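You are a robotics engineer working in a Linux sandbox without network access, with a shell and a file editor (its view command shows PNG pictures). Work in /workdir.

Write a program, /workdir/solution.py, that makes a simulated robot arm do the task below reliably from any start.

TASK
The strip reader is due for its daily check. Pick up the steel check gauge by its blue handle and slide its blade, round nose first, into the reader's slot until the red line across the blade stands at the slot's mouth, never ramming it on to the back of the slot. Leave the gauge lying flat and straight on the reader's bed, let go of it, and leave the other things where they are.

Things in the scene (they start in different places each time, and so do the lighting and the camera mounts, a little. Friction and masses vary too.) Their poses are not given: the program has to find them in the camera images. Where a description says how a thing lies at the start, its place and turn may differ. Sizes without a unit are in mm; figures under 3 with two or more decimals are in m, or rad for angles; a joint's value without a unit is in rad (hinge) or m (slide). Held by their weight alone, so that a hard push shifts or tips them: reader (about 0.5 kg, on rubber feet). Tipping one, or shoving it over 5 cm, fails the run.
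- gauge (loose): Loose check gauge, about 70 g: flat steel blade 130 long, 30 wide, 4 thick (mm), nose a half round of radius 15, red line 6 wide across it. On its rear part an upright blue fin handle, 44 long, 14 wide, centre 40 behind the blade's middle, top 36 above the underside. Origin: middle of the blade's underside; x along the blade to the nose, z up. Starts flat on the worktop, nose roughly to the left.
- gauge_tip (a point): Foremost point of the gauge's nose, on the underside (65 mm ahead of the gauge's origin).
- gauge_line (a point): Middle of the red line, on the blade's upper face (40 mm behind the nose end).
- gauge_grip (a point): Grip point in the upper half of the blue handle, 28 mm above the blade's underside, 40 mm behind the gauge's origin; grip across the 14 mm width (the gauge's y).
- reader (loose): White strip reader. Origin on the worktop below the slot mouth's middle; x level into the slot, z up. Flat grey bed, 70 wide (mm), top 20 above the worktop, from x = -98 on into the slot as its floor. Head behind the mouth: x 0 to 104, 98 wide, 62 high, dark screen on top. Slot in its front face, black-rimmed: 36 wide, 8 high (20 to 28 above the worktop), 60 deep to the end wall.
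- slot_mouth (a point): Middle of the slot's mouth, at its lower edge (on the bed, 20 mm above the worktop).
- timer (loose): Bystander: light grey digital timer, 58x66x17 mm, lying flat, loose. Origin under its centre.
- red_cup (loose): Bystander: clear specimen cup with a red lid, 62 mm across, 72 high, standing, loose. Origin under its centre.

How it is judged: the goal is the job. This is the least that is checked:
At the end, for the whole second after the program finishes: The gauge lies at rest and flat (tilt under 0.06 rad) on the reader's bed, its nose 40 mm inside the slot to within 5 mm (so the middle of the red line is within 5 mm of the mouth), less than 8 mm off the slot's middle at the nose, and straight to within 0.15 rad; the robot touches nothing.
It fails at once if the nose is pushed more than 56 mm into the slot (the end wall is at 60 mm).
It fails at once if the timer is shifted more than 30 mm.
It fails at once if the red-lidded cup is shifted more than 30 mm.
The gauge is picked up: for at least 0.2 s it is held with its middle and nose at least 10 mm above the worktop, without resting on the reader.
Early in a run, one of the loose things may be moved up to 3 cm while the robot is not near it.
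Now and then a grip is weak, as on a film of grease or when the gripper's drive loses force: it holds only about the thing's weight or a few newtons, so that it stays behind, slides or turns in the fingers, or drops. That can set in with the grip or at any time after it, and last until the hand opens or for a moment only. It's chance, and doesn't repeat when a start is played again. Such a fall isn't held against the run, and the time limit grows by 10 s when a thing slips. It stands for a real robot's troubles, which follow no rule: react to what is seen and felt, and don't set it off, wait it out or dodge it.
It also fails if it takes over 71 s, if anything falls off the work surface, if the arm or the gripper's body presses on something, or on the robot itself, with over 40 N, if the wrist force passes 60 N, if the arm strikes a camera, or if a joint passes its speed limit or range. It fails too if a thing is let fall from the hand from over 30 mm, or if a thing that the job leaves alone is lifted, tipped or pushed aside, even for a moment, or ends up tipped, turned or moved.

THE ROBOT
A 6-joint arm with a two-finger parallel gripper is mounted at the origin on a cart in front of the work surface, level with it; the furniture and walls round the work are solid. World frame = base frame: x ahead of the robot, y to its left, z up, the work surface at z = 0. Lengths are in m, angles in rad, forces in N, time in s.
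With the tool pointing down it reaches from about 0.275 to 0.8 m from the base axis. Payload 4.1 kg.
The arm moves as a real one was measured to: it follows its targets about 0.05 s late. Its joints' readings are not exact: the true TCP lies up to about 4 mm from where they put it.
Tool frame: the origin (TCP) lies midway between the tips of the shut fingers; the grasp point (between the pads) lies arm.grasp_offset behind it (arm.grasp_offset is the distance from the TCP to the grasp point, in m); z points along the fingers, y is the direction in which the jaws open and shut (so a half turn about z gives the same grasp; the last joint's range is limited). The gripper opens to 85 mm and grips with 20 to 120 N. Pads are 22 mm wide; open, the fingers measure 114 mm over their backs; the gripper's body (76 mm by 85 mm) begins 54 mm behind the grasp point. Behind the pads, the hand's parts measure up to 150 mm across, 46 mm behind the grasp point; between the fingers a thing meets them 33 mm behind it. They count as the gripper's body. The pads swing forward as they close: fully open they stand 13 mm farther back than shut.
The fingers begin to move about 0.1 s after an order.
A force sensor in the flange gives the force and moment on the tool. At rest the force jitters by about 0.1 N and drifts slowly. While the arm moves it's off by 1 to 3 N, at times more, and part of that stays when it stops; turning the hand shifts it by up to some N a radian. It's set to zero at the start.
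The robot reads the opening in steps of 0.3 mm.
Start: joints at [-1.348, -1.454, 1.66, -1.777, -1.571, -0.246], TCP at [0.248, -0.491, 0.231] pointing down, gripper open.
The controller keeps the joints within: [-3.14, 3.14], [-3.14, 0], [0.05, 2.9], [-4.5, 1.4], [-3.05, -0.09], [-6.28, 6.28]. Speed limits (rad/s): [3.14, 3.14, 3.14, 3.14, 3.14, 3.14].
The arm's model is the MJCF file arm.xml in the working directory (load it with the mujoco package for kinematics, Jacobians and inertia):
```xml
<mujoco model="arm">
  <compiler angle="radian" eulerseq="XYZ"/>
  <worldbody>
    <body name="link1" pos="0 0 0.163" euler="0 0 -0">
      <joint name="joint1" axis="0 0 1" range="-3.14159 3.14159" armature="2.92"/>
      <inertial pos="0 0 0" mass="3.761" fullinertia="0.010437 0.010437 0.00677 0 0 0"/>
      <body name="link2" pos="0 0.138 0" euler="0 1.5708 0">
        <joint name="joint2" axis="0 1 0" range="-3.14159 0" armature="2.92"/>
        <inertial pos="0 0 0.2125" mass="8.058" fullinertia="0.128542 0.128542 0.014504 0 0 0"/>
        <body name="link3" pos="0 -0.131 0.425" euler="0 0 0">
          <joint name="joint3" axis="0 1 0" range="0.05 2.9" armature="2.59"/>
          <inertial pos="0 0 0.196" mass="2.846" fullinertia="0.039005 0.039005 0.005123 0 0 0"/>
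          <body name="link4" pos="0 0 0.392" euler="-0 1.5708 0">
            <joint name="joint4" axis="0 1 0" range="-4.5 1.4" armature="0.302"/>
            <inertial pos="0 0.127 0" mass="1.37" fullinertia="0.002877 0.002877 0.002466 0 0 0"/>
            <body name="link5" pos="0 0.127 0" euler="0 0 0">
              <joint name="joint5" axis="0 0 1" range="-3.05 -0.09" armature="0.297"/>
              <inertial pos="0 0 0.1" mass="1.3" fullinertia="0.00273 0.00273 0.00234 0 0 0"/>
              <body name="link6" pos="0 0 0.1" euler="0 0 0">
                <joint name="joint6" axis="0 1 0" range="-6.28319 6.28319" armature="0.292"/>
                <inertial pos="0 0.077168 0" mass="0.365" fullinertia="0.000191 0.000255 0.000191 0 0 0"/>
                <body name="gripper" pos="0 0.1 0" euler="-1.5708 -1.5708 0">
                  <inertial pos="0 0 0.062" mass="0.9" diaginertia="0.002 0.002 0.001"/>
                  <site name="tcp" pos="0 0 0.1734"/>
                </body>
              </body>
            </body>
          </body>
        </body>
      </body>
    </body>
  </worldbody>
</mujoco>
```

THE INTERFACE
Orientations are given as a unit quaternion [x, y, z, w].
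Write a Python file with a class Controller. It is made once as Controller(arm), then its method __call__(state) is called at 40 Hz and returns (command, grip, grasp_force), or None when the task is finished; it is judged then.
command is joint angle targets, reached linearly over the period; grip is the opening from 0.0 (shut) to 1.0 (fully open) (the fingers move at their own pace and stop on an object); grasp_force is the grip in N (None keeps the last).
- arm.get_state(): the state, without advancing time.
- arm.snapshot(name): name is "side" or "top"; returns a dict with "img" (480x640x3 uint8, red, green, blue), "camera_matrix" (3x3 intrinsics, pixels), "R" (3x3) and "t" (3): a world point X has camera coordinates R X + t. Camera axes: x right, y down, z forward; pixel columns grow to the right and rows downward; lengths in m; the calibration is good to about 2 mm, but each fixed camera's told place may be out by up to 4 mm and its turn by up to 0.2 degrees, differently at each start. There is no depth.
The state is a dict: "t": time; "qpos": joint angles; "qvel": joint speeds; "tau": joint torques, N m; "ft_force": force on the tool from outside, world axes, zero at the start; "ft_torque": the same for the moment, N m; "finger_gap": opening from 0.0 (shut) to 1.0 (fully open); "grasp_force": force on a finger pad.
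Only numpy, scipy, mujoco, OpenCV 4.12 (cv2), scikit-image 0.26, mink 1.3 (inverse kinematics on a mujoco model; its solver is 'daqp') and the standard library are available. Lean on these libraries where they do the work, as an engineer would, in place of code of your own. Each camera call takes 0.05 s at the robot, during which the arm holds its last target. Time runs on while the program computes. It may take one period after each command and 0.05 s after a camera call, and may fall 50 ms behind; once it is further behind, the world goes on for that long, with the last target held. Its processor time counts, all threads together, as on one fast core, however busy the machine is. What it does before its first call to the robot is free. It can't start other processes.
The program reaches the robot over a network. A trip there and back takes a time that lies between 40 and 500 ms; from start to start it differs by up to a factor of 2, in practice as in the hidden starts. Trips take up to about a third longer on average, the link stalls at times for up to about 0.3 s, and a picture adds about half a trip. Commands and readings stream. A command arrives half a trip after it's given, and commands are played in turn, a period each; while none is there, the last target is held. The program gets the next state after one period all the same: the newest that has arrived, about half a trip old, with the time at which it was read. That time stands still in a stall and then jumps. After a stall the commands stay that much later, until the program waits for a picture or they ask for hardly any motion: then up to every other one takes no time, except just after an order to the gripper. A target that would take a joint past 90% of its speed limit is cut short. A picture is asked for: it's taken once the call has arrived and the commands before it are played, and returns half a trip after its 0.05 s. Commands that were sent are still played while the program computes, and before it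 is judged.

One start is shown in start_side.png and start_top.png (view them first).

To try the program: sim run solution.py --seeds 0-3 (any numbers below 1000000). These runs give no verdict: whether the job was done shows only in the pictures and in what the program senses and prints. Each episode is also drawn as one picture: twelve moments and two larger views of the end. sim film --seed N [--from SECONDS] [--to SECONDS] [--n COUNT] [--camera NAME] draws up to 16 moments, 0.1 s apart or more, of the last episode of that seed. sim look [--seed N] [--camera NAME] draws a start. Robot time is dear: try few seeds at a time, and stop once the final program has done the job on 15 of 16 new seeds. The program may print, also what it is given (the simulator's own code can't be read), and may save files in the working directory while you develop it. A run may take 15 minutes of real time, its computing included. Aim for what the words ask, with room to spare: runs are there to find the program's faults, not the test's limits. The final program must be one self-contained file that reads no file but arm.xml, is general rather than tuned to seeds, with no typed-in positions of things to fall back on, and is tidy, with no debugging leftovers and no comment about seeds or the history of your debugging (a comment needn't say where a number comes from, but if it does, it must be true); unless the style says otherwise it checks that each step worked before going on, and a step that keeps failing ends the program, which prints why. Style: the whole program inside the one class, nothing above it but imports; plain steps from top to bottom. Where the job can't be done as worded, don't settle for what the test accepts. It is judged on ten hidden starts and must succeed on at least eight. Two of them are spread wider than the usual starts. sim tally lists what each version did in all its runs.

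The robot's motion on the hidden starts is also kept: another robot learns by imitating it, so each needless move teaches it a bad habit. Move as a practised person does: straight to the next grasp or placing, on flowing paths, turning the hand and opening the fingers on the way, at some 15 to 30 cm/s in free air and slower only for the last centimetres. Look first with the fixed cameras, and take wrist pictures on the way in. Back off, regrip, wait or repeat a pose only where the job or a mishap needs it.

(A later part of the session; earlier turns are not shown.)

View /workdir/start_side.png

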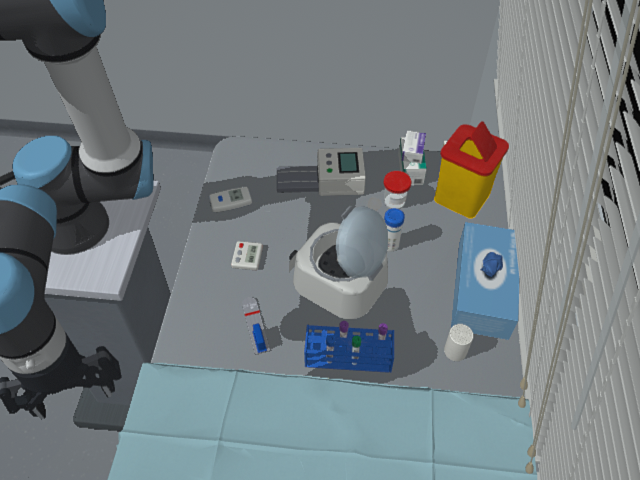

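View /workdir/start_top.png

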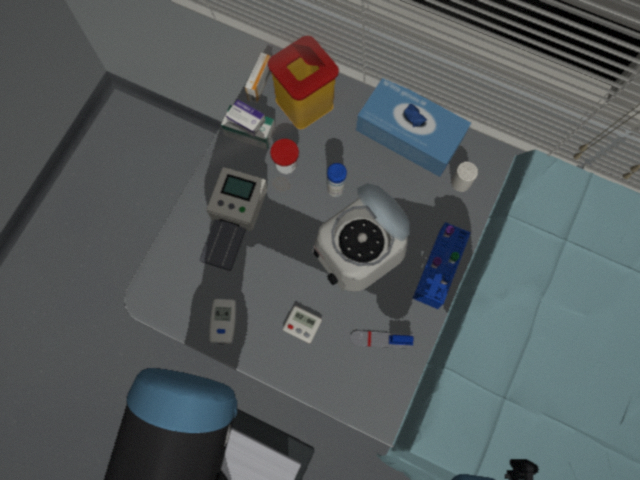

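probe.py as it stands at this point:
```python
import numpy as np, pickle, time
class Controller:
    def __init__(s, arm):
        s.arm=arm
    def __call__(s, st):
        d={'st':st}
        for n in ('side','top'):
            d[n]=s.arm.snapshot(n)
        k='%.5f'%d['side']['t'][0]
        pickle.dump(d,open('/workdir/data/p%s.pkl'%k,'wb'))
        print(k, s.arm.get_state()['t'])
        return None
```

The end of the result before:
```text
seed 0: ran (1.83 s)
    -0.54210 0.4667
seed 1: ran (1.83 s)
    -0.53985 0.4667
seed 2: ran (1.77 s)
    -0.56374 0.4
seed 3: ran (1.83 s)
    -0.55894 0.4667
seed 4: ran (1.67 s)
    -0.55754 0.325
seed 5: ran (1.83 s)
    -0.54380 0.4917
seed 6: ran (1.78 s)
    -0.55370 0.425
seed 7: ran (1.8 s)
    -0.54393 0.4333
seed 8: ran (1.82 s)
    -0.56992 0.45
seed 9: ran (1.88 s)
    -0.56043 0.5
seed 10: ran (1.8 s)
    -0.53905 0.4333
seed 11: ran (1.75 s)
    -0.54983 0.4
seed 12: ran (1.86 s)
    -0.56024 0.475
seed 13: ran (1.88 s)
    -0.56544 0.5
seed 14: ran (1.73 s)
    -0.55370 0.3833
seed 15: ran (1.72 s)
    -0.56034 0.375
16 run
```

```bash
cd /workdir; python - <<'E'
import re,os
L=open('probe.log').read()
for s,k in re.findall(r'seed (\d+):.*\n\s+(\S+)',L):
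    if s!='6': os.rename(f'data/p{k}.pkl',f'data/s{int(s):02d}.pkl')
E
sim run probe.py --seeds 6 >/dev/null; mv data/p-*.pkl data/s06.pkl
cat > ut.py <<'E'
import numpy as np, pickle, cv2
def load(s): return pickle.load(open(f'/workdir/data/s{s:02d}.pkl','rb'))
def proj(c,X):
    p=(np.asarray(X,float)@c['R'].T+c['t'])@c['camera_matrix'].T
    return p[...,:2]/p[...,2:]
def ortho(c,z,x0,x1,y0,y1,res=0.001):
    xs=np.arange(x0,x1,res); ys=np.arange(y1,y0,-res)
    X,Y=np.meshgrid(xs,ys); p=proj(c,np.stack([X,Y,X*0+z],-1)).astype('f4')
    return cv2.remap(c['img'],p[...,0],p[...,1],cv2.INTER_CUBIC)
def save(n,im): cv2.imwrite('/workdir/pics/'+n,np.ascontiguousarray(im[...,::-1]))
def grid(L,n): 
    L=L+[L[0]*0]*(-len(L)%n)
    return np.vstack([np.hstack(L[i:i+n]) for i in range(0,len(L),n)])
E
python - <<'E'
from ut import *
for n in('side','top'):
    save(f'o_{n}.png',grid([ortho(load(s)[n],0.0,0.25,0.85,-0.35,0.45,0.0018) for s in range(16)],6))
    for s in range(3):
        c=load(s)[n]; print(n,-c['R'].T@c['t'])
E
```

View /workdir/pics/o_side.png

View /workdir/pics/o_top.png

```text
side [ 0.62782773 -0.80540831  1.09957445]
side [ 0.64535424 -0.80020881  1.12253666]
side [ 0.64988001 -0.80649356  1.11727   ]
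top [ 0.24212234 -0.13183234  1.31790537]
top [ 0.24437212 -0.1432779   1.3150096 ]
top [ 0.22889076 -0.14984601  1.34164408]
```

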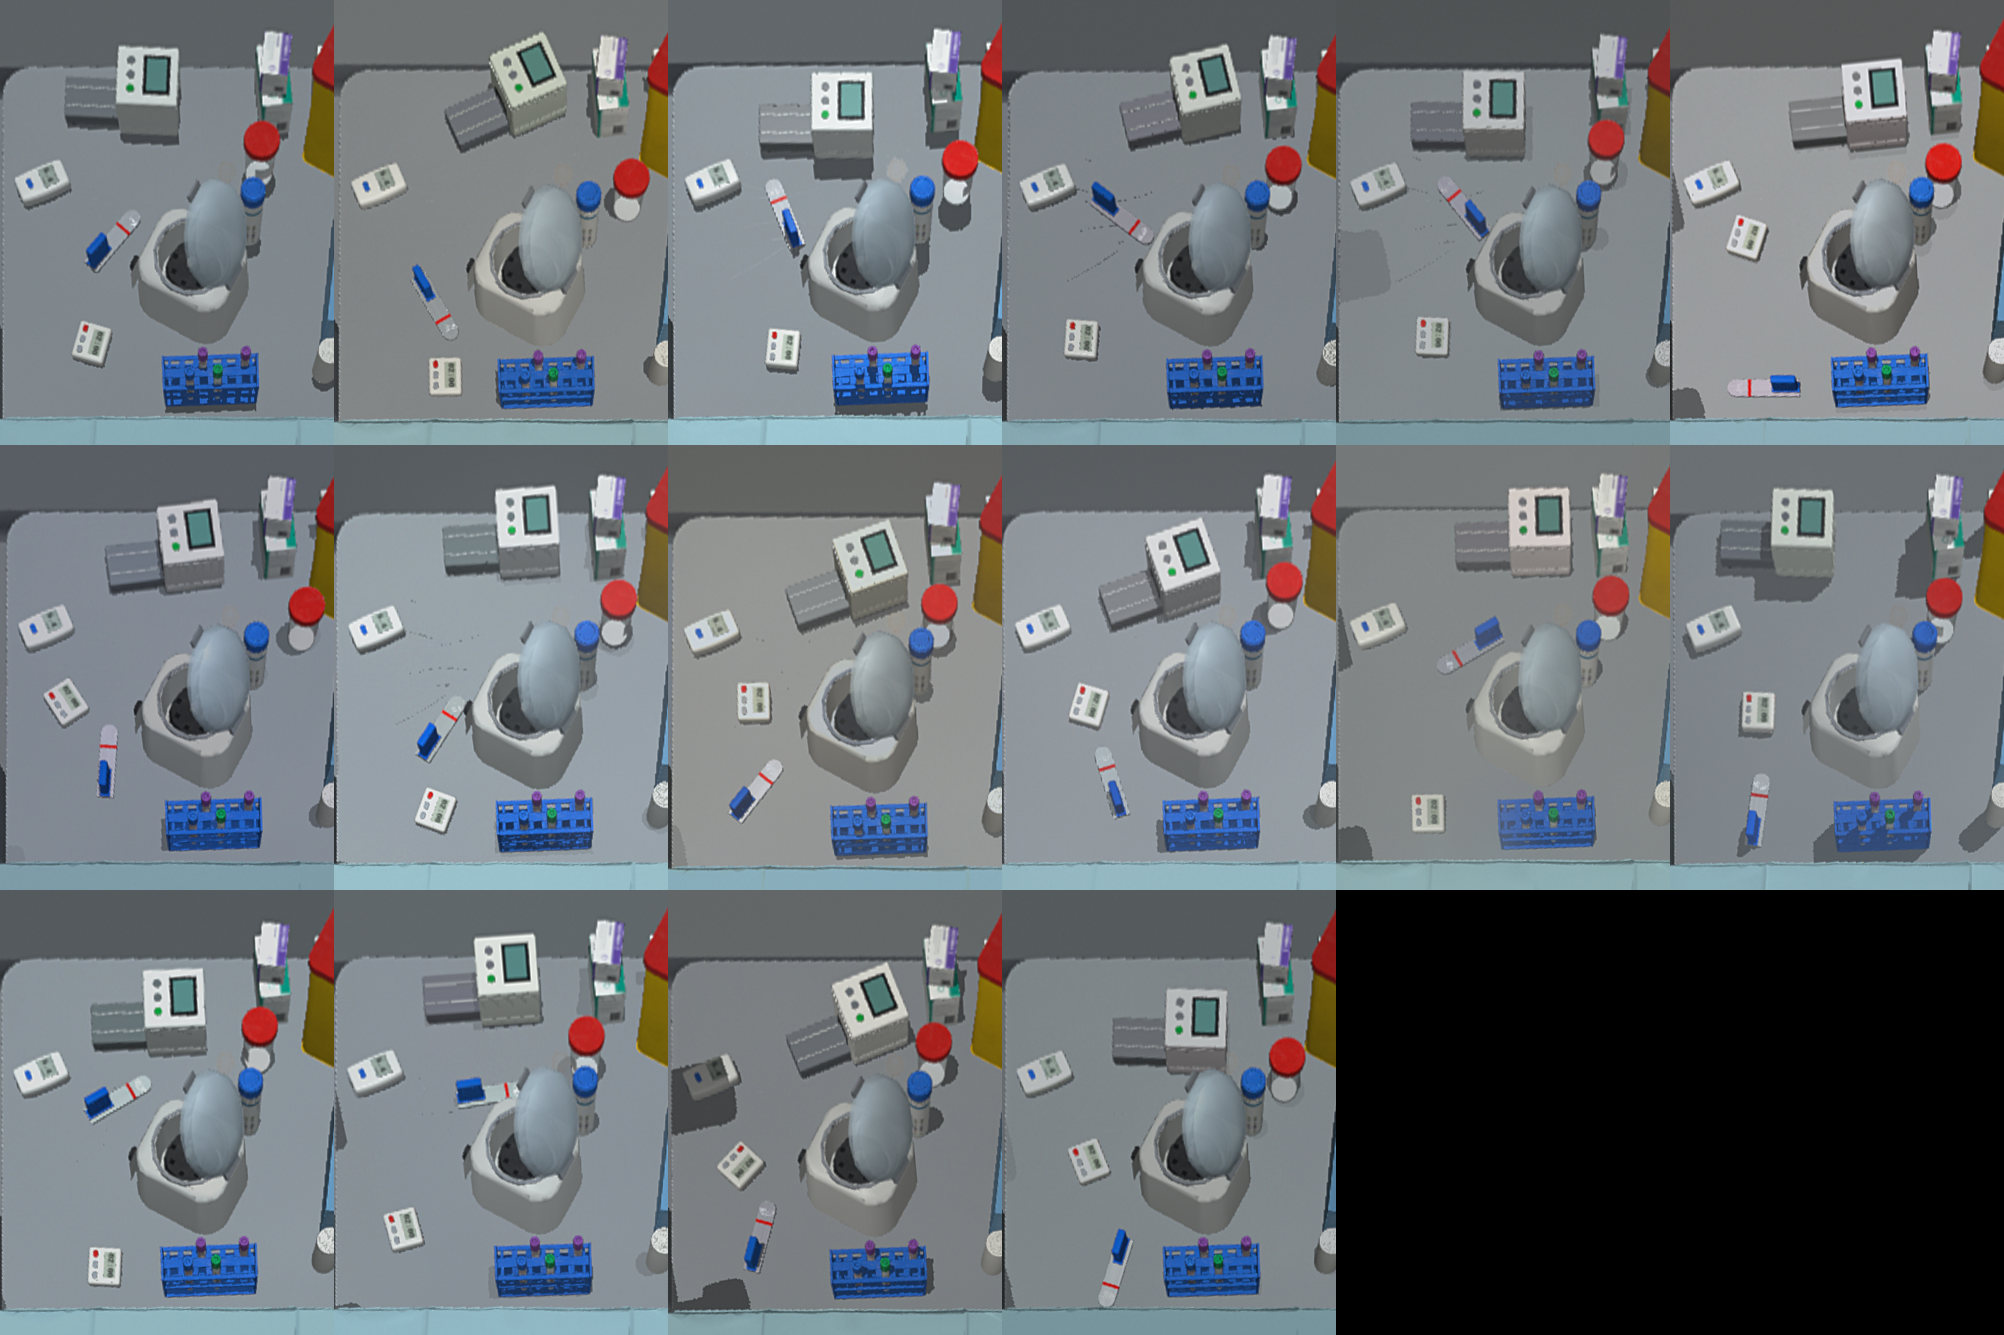

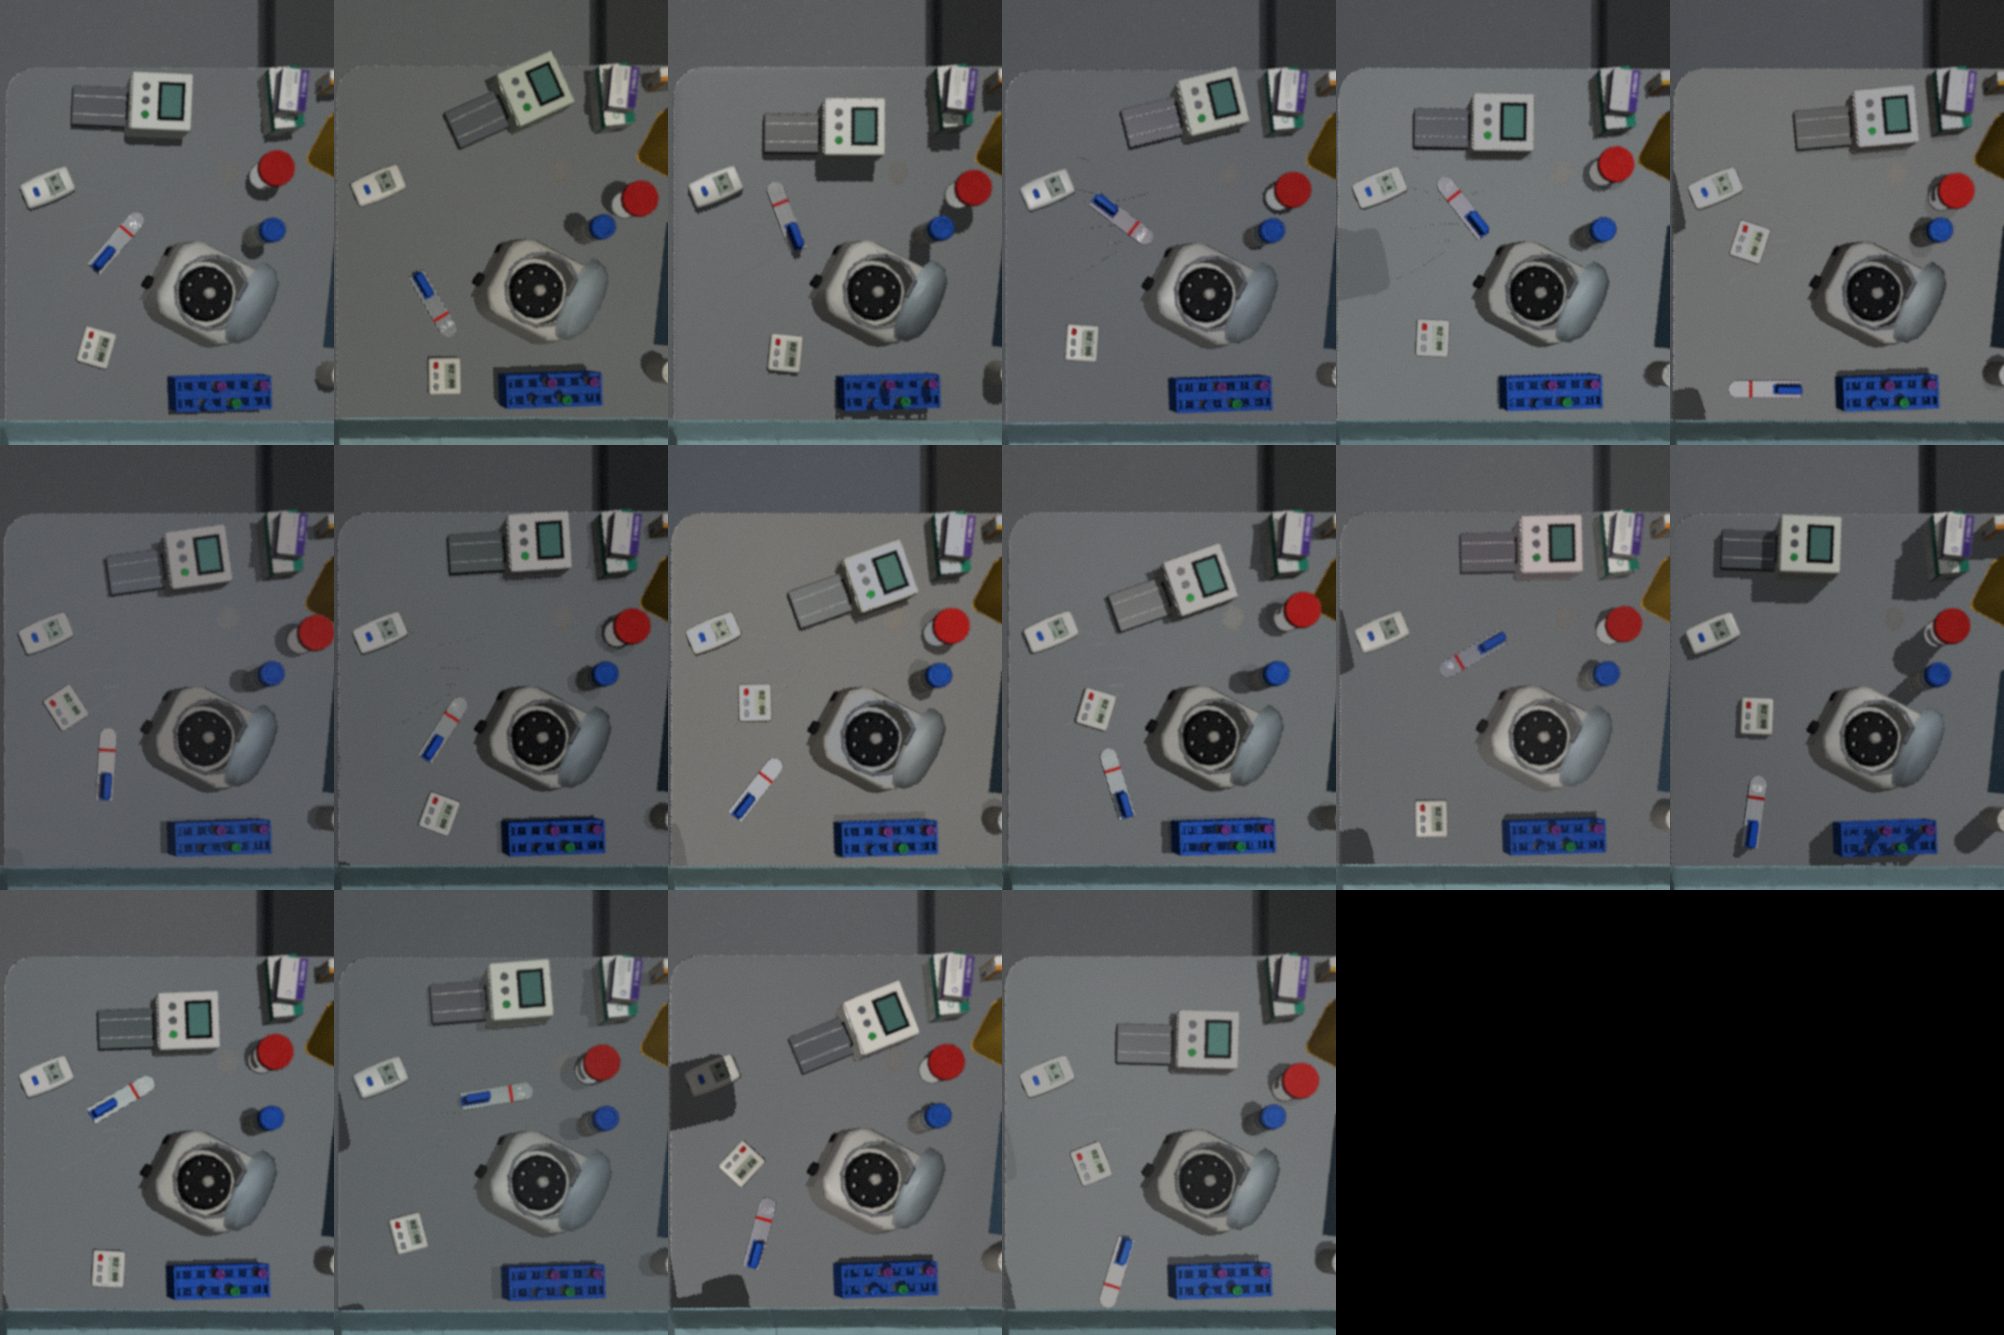

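```bash
cd /workdir; python - <<'E'
from ut import *
L=[]
for s in (1,2,11,14):
    for n in('side','top'):
        L.append(ortho(load(s)[n],0.062,0.33,0.70,0.2,0.42,0.0004))
save('z.png',grid(L,2))
L=[]
for s,(x,y) in {0:(.46,.02),2:(.46,.06),5:(.43,-.25),10:(.49,.07),13:(.53,.08),4:(.48,.07)}.items():
    for n in('side','top'):
        c=load(s)[n]; u,v=proj(c,[x,y,0]).astype(int)
        L.append(cv2.resize(c['img'][v-45:v+45,u-45:u+45],None,fx=5,fy=5,interpolation=cv2.INTER_NEAREST))
save('z2.png',grid(L,4))
E
```

View /workdir/pics/z.png

View /workdir/pics/z2.png

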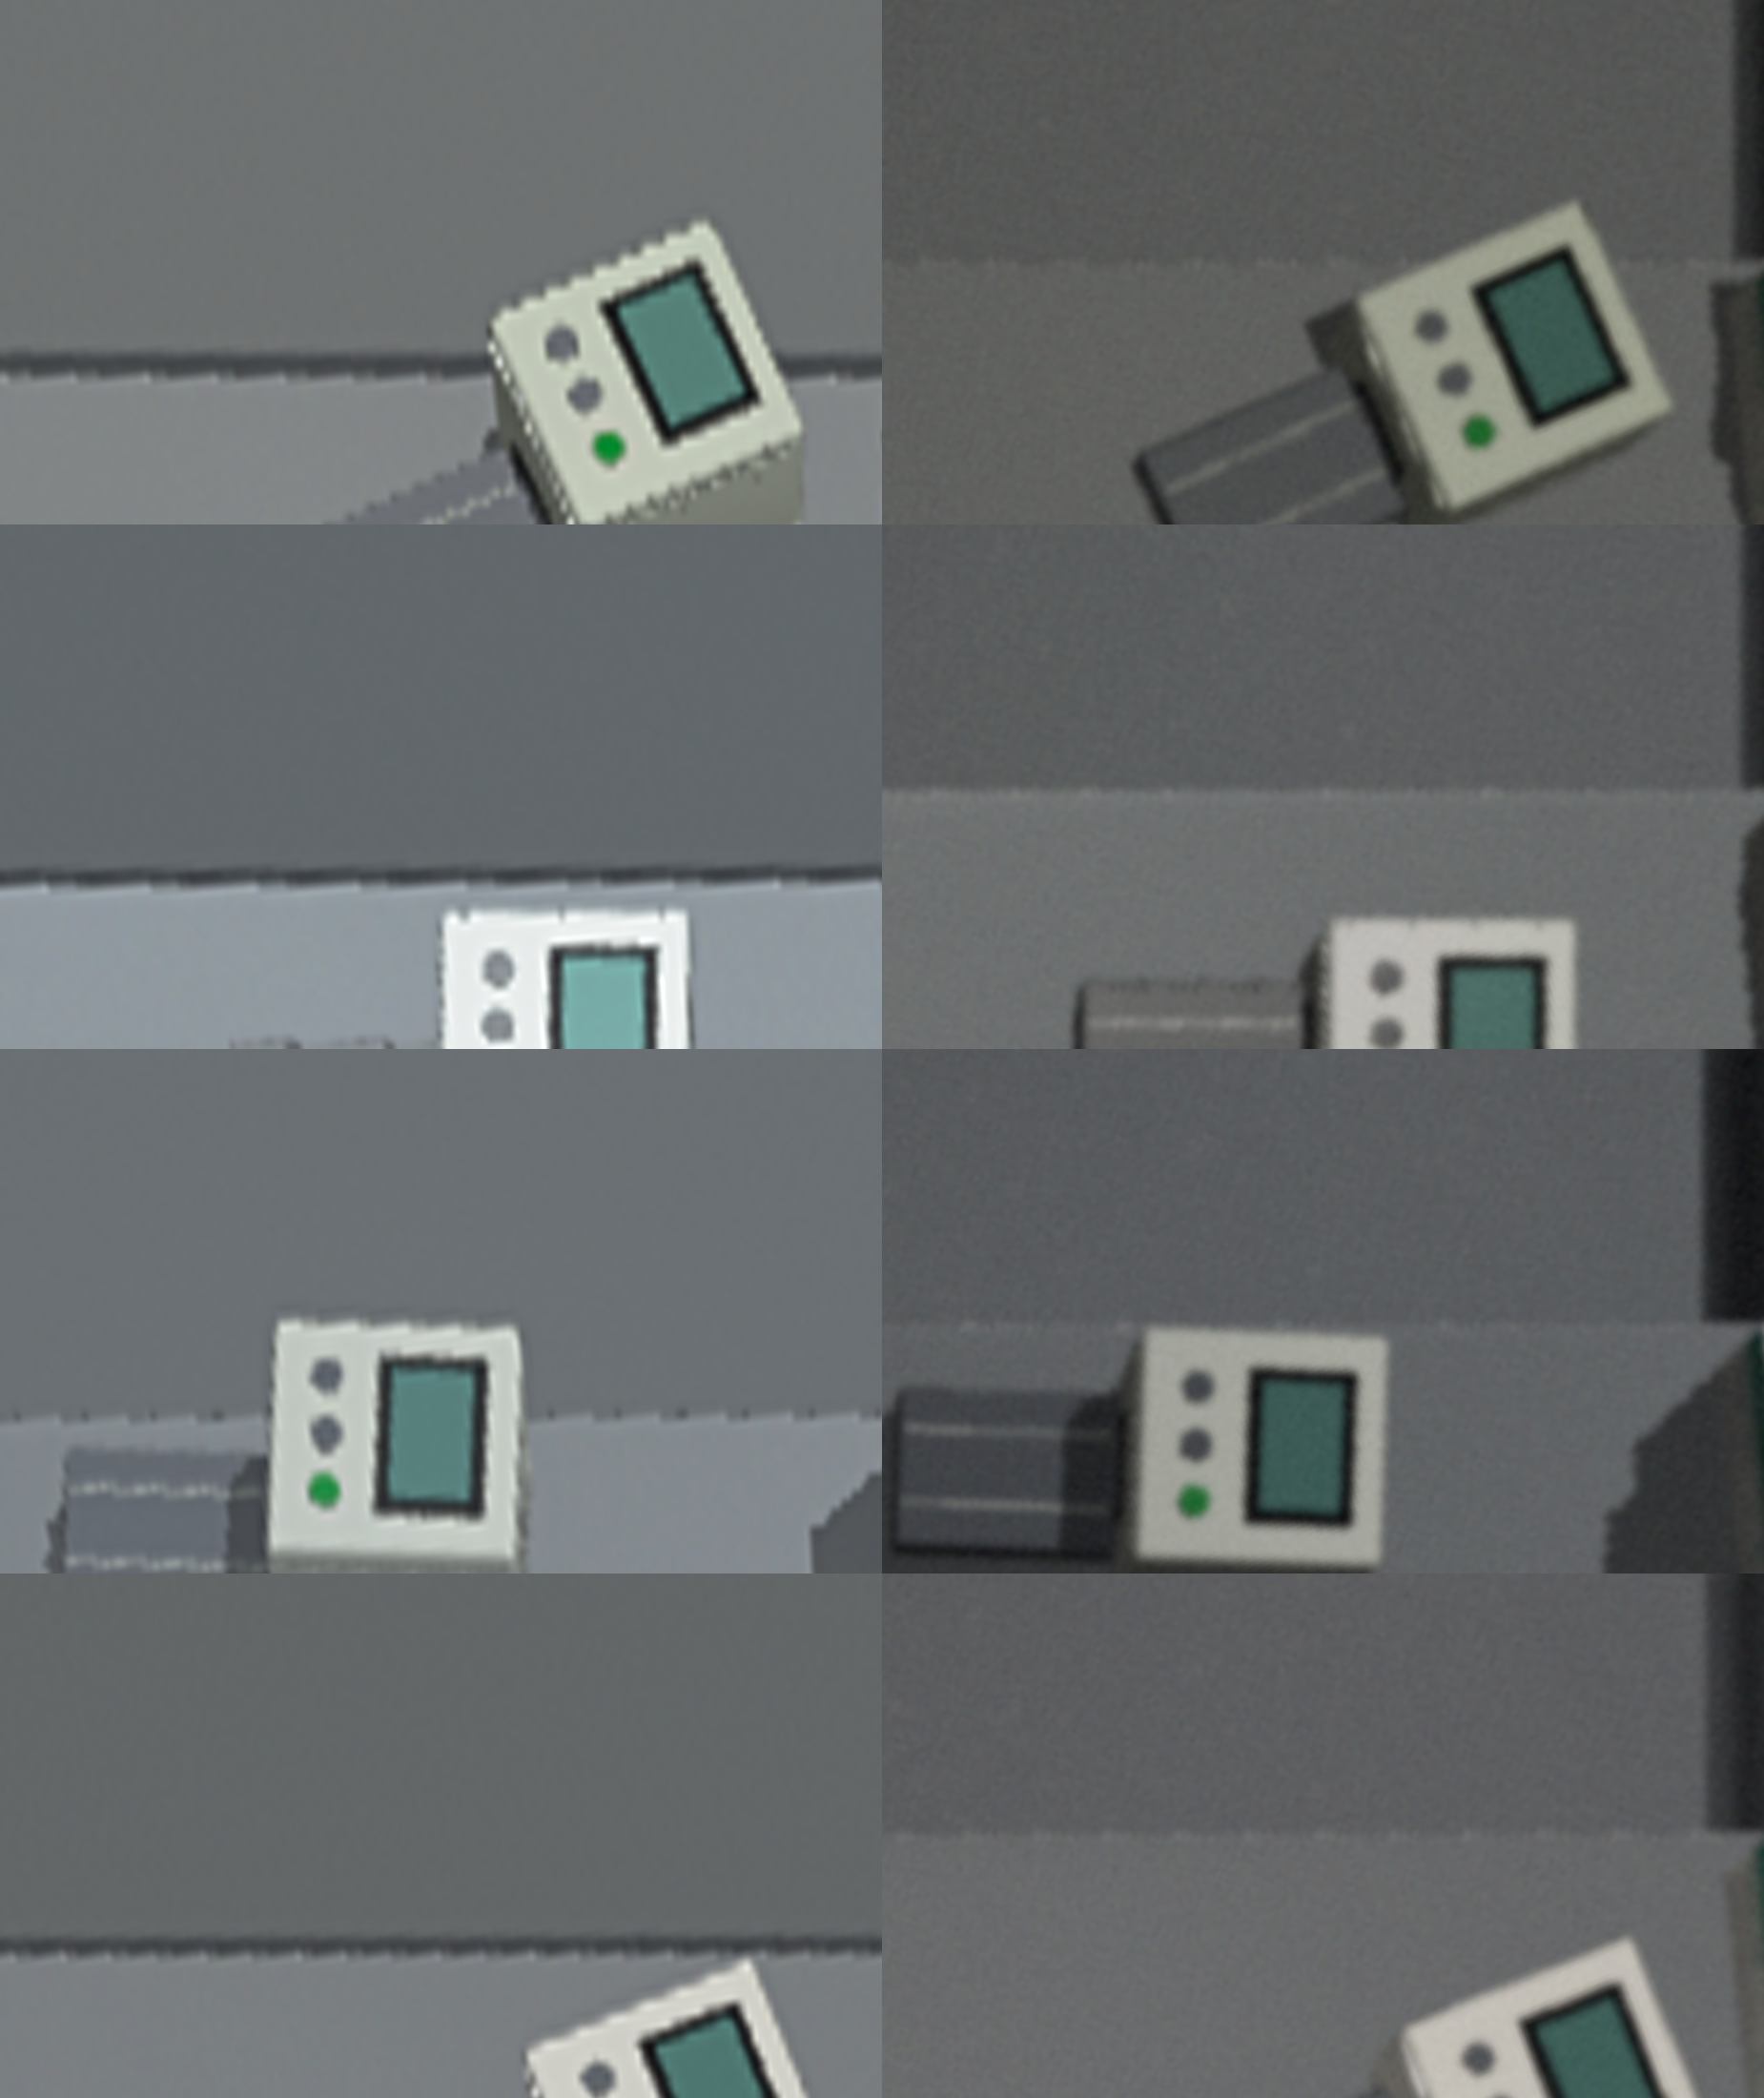

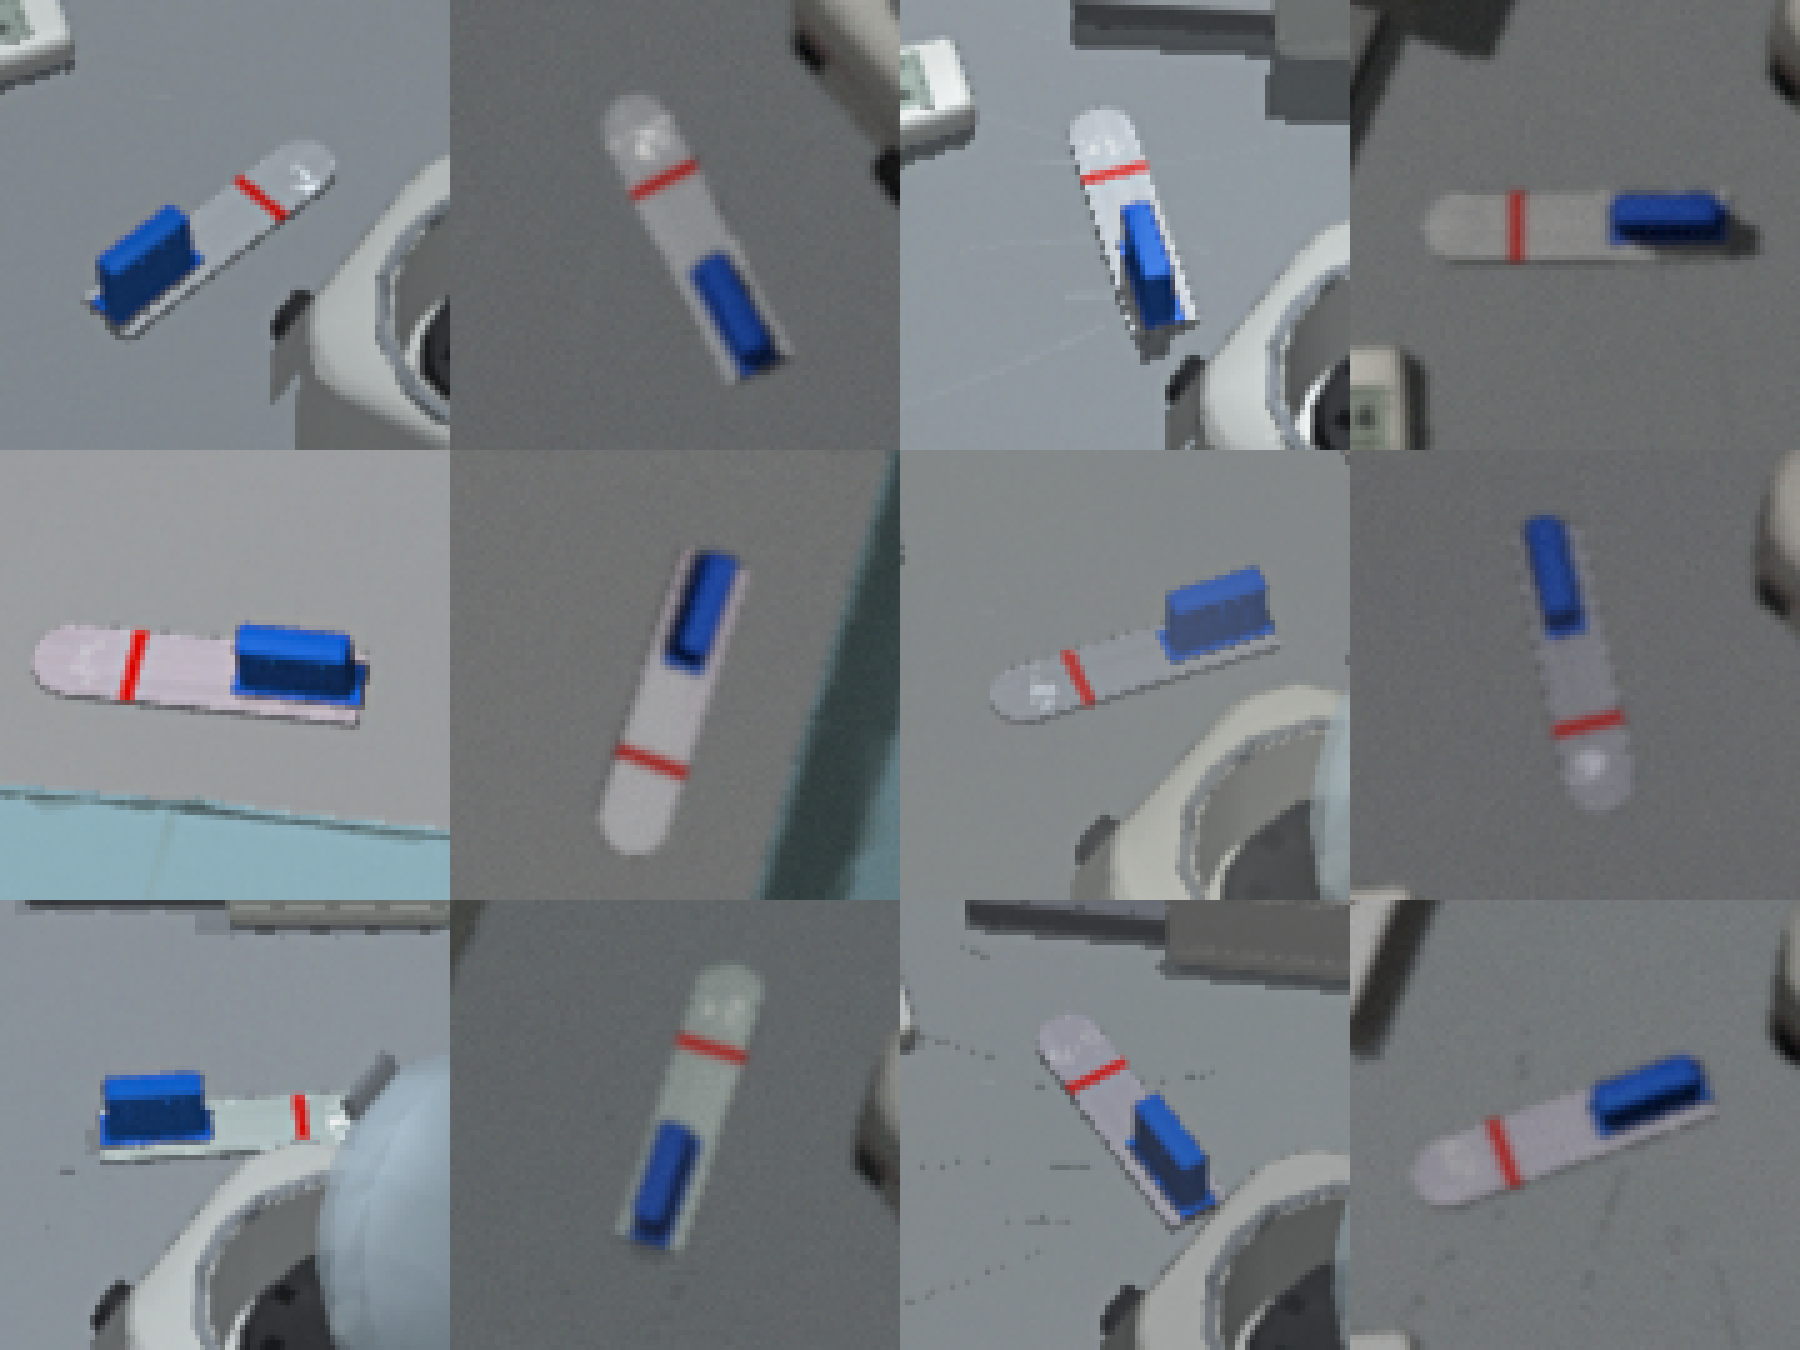

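```bash
cd /workdir; python - <<'E'
from ut import *
L=[]
for z in (0.0,0.06,0.09,0.12):
    for n in('side','top'):
        im=ortho(load(4)[n],z,0.42,0.80,-0.2,0.14,0.0008).copy()
        for x in np.arange(.45,.8,.05): cv2.line(im,(int((x-.42)/.0008),0),(int((x-.42)/.0008),999),(255,255,0),1)
        for y in np.arange(-.2,.14,.05): cv2.line(im,(0,int((.14-y)/.0008)),(999,int((.14-y)/.0008)),(255,255,0),1)
        cv2.putText(im,f'{n} {z}',(5,20),0,.7,(255,0,0),2)
        L.append(im)
save('z.png',grid(L,4))
E
sim look --seed 4 --camera foo
```

View /workdir/pics/z.png

```text
refused: cameras: side, top
```

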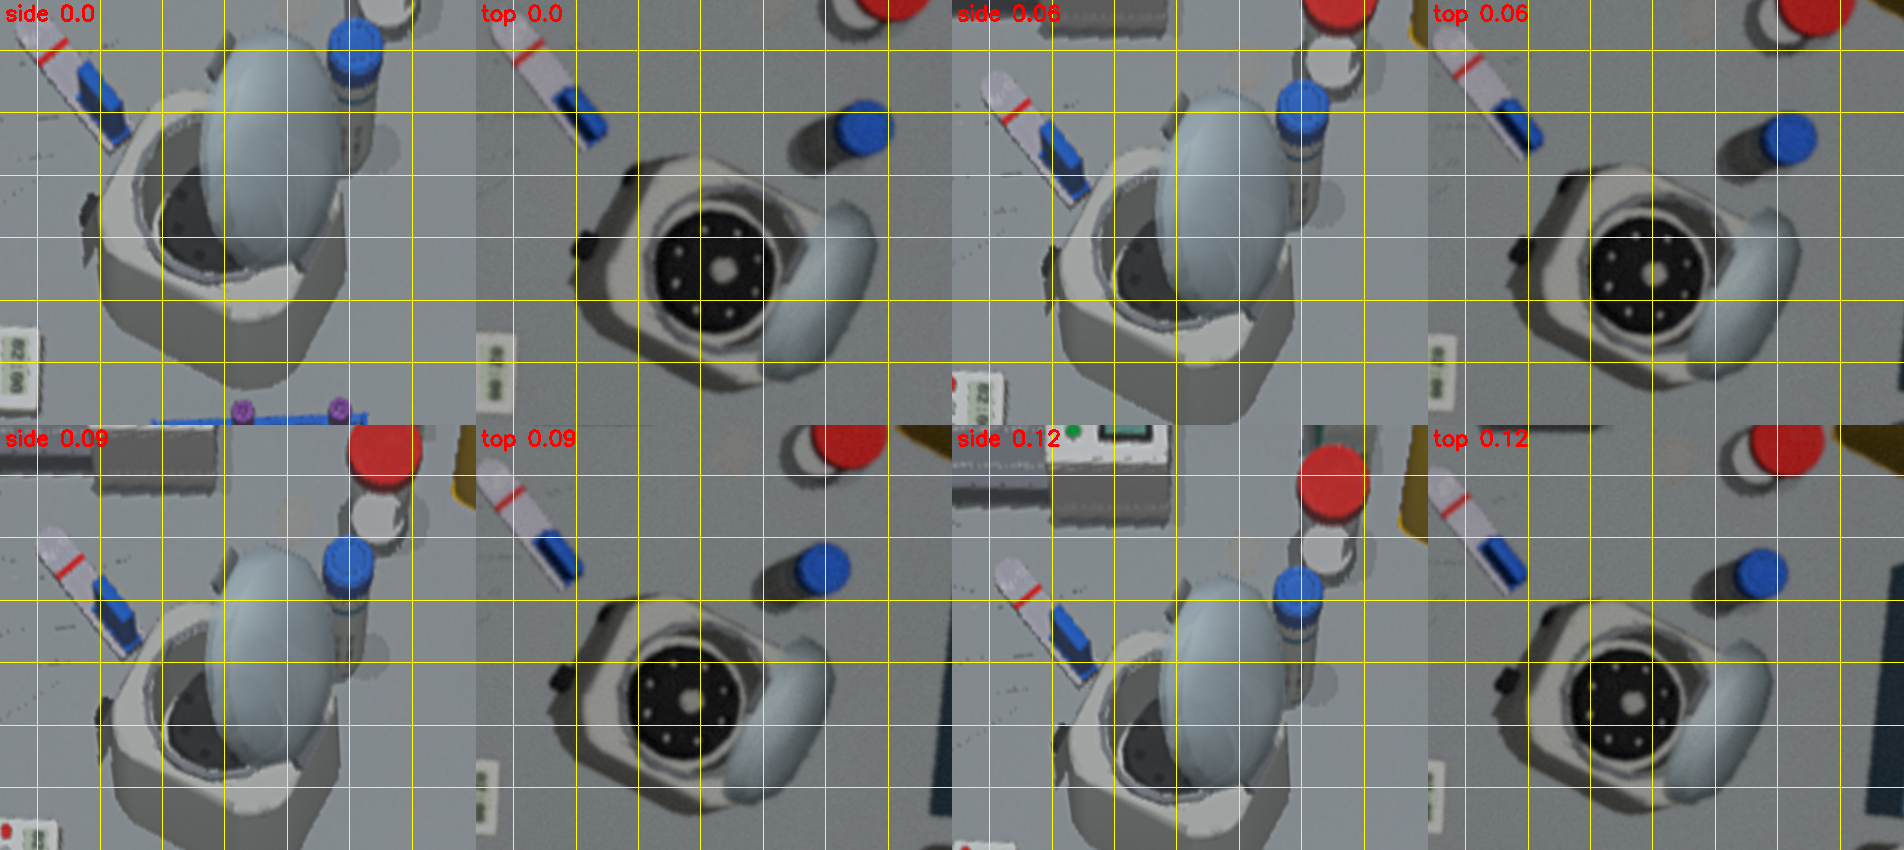

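```bash
cd /workdir; cat > rd.py <<'E'
from ut import *
from skimage import measure
def patch(c,pose,z,x0,x1,y0,y1,res):
    X,Y=np.meshgrid(np.arange(x0,x1+res/2,res),np.arange(y0,y1+res/2,res)); cs,sn=np.cos(pose[2]),np.sin(pose[2])
    p=proj(c,np.stack([pose[0]+cs*X-sn*Y,pose[1]+sn*X+cs*Y,X*0+z],-1)).astype('f4')
    return cv2.remap(c['img'].astype('f4'),p[...,0],p[...,1],cv2.INTER_LINEAR),X,Y
def back(c,uv,z):
    o=-c['R'].T@c['t']; d=c['R'].T@np.linalg.solve(c['camera_matrix'],[uv[0],uv[1],1]); return o+d*(z-o[2])/d[2]
def coarse(c):
    h,s,v=cv2.split(cv2.cvtColor(c['img'],cv2.COLOR_RGB2HSV))
    def bl(m): return [(back(c,r.centroid[::-1],.062),r.area) for r in measure.regionprops(measure.label(m))]
    G=[b for b in bl((h>50)&(h<76)&(s>110)&(v>40)) if b[1]>6]
    S=[b for b in bl((h>70)&(h<95)&(s>50)&(s<150)&(v>40)) if 150<b[1]<800]
    out=[]
    for g,_ in G:
        for q,a in S:
            d=q-g
            if abs(np.linalg.norm(d)-.050)<.007:
                yaw=np.arctan2(d[1],d[0])-np.arctan2(.023,.044)
                out.append(np.array([q[0]-.068*np.cos(yaw),q[1]-.068*np.sin(yaw),yaw]))
    return out
def refine(c,p):
    p=p.copy()
    for i in range(2):
        im,X,Y=patch(c,p,.062,.010,.096,-.041,.041,.0005)
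        T=np.ones_like(X,'f4')
        T[(abs(X-.068)<.022)&(abs(Y)<.032)]=.12; T[(abs(X-.068)<.018)&(abs(Y)<.027)]=.45
        for y in(-.024,0,.024): T[np.hypot(X-.024,Y-y)<.007]=.4
        T=cv2.GaussianBlur(T,(0,0),3)
        cc,W=cv2.findTransformECC(T,cv2.cvtColor(im,cv2.COLOR_RGB2GRAY),np.eye(2,3,dtype='f4'),cv2.MOTION_EUCLIDEAN,(3,30,1e-5),None,1)
        o=np.array([.010,-.041]); d=(W@np.r_[-o/.0005,1])*.0005+o
        cs,sn=np.cos(p[2]),np.sin(p[2]); p+=[cs*d[0]-sn*d[1],sn*d[0]+cs*d[1],np.arctan2(W[1,0],W[0,0])]
    return p,cc
if __name__=='__main__':
  A={}
  for s in range(16):
    r=[]
    for n in('side','top'):
        c=load(s)[n]; o=coarse(c); assert len(o)==1,(s,n,o)
        p,cc=refine(c,o[0]); r.append(p)
        for z in(.062,.02): A.setdefault((n,z),[]).append(patch(c,p,z,-.11,.12,-.06,.06,.00025)[0])
    print(s,r[1].round(3),((r[0]-r[1])*1000).round(1),round(cc,3))
  M={k:np.mean(v,0) for k,v in A.items()}; pickle.dump(M,open('M.pkl','wb'))
  save('z.png',grid([m[::-1].astype('u1') for m in M.values()],2))
E
python rd.py; python - <<'E'
import pickle,numpy as np
M=pickle.load(open('/workdir/M.pkl','rb'))
xs=np.arange(921)*.25-110; ys=np.arange(481)*.25-60
from scipy.signal import find_peaks
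def ed(v,ax):
    g=np.gradient(v); i,_=find_peaks(abs(g),height=.45,prominence=.25); return [(float(ax[k]),round(float(g[k]),1)) for k in i]
for n in('side','top'):
    g=M[n,.062].mean(2); b=M[n,.02].mean(2)
    print(n,'x@y12',ed(g[280:296].mean(0),xs)); print(' x@y0',ed(g[236:244].mean(0),xs))
    print(' y@68',ed(g[:,690:730].mean(1),ys)); print(' y@24',ed(g[:,532:540].mean(1),ys))
    print(' bed y',ed(b[:,120:320].mean(1),ys)); print(' bed x',ed(b[220:260].mean(0),xs)[:6])
    print(g[288,536],g[240,536],g[144,536],g[240,712],g[240,630:636],b[240,200],b[:,120:320].mean(1)[160:320].max())
E
```

View /workdir/pics/z.png

```text
0 [ 0.475  0.253 -0.042] [-6.3  2.5  3.5] 0.974
1 [0.548 0.251 0.423] [ 5.2 -6.9  5. ] 0.976
2 [0.518 0.206 0.001] [-2.9  3.9  4.2] 0.976
3 [0.563 0.238 0.247] [ 2.7 -1.3 -1.7] 0.973
4 [ 0.485  0.215 -0.012] [ 1.1 -0.6  6. ] 0.955
5 [0.569 0.22  0.093] [-1.6  4.1  3.7] 0.957
6 [0.539 0.225 0.143] [ 3.7  4.1 -1.1] 0.938
7 [0.551 0.256 0.069] [-3.9 -0.  -0.3] 0.97
8 [0.565 0.182 0.347] [ 1.1 -4.7 -1.4] 0.947
9 [0.54  0.176 0.338] [-10.6   2.3   7.4] 0.943
10 [0.568 0.254 0.024] [-3.3  6.3  1. ] 0.98
11 [ 0.438  0.255 -0.032] [5.3 4.6 3. ] 0.983
12 [0.521 0.198 0.039] [-5.6 -1.3  4. ] 0.97
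13 [0.519 0.248 0.083] [-5.7  2.3  0.4] 0.98
14 [0.567 0.185 0.386] [ 0.7 -8.4  0.6] 0.982
15 [ 0.551  0.168 -0.024] [-0.7 -1.6 -4.2] 0.947
side x@y12 [(-9.75, -0.8), (0.25, 5.8), (40.25, 0.5), (44.5, -11.6), (50.75, 5.9), (85.0, -5.9), (90.75, 11.5), (102.75, -5.9)]
 x@y0 [(-11.75, -0.7), (-3.25, 1.1), (0.25, 5.1), (16.5, -6.6), (30.5, 7.3), (40.5, 0.5), (44.75, -11.4), (50.75, 6.2), (85.0, -5.8), (90.75, 11.9), (102.75, -6.7), (107.75, 0.9)]
 y@68 [(-58.0, 0.6), (-51.5, 4.5), (-34.0, -7.4), (-26.5, 4.2), (27.0, -3.5), (33.0, 8.0), (45.75, -4.5)]
 y@24 [(-57.5, 0.7), (-51.5, 4.5), (-31.75, -6.2), (-17.25, 6.5), (-8.0, -5.6), (6.75, 4.5), (16.0, -5.0), (31.25, 5.0), (46.0, -4.8)]
 bed y [(-51.25, -2.5), (-36.0, 2.7), (-18.0, 1.9), (-14.5, -1.5), (13.75, 1.8), (17.75, -1.5), (34.0, 1.4)]
 bed x [(-99.5, -2.4), (-96.75, 1.4), (-5.25, 1.4), (-0.25, 1.3), (1.75, 2.0), (9.5, 1.0)]
208.16737 113.645485 76.58077 118.27964 [46.699383 44.22353  42.669415 42.78194  43.137573 43.945698] 118.98035 142.01463
top x@y12 [(-105.5, 0.8), (-15.25, -1.5), (-4.25, 2.8), (-0.25, 3.7), (45.0, -6.6), (51.0, 3.3), (85.25, -3.1), (90.5, 6.7), (102.0, -3.0)]
 x@y0 [(-104.0, 0.8), (-14.0, -1.7), (-4.0, 2.9), (-0.25, 3.7), (16.75, -3.8), (30.25, 4.1), (44.75, -6.7), (51.25, 3.3), (85.0, -3.0), (90.75, 6.7), (102.25, -3.0)]
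 y@68 [(-49.5, 4.7), (-32.75, -6.6), (-27.25, 3.0), (27.25, -2.9), (32.25, 6.3), (47.5, -3.0)]
 y@24 [(-49.25, 4.9), (-30.5, -4.5), (-18.0, 4.5), (-7.0, -3.6), (5.75, 3.7), (17.25, -3.8), (30.5, 3.7), (48.0, -2.9)]
 bed y [(-38.75, -2.4), (-33.5, 2.4), (-18.25, 1.1), (-13.5, -1.2), (13.75, 1.2), (18.5, -1.2), (35.75, 1.1)]
 bed x [(-102.0, -2.6), (-97.0, 2.3), (-2.25, -2.4), (9.75, 2.8), (31.25, -0.6), (42.75, 0.6)]
165.90471 87.990074 71.215965 88.62333 [41.797894 39.233013 37.630535 37.01723  36.94045  37.168964] 89.5672 107.68162
```

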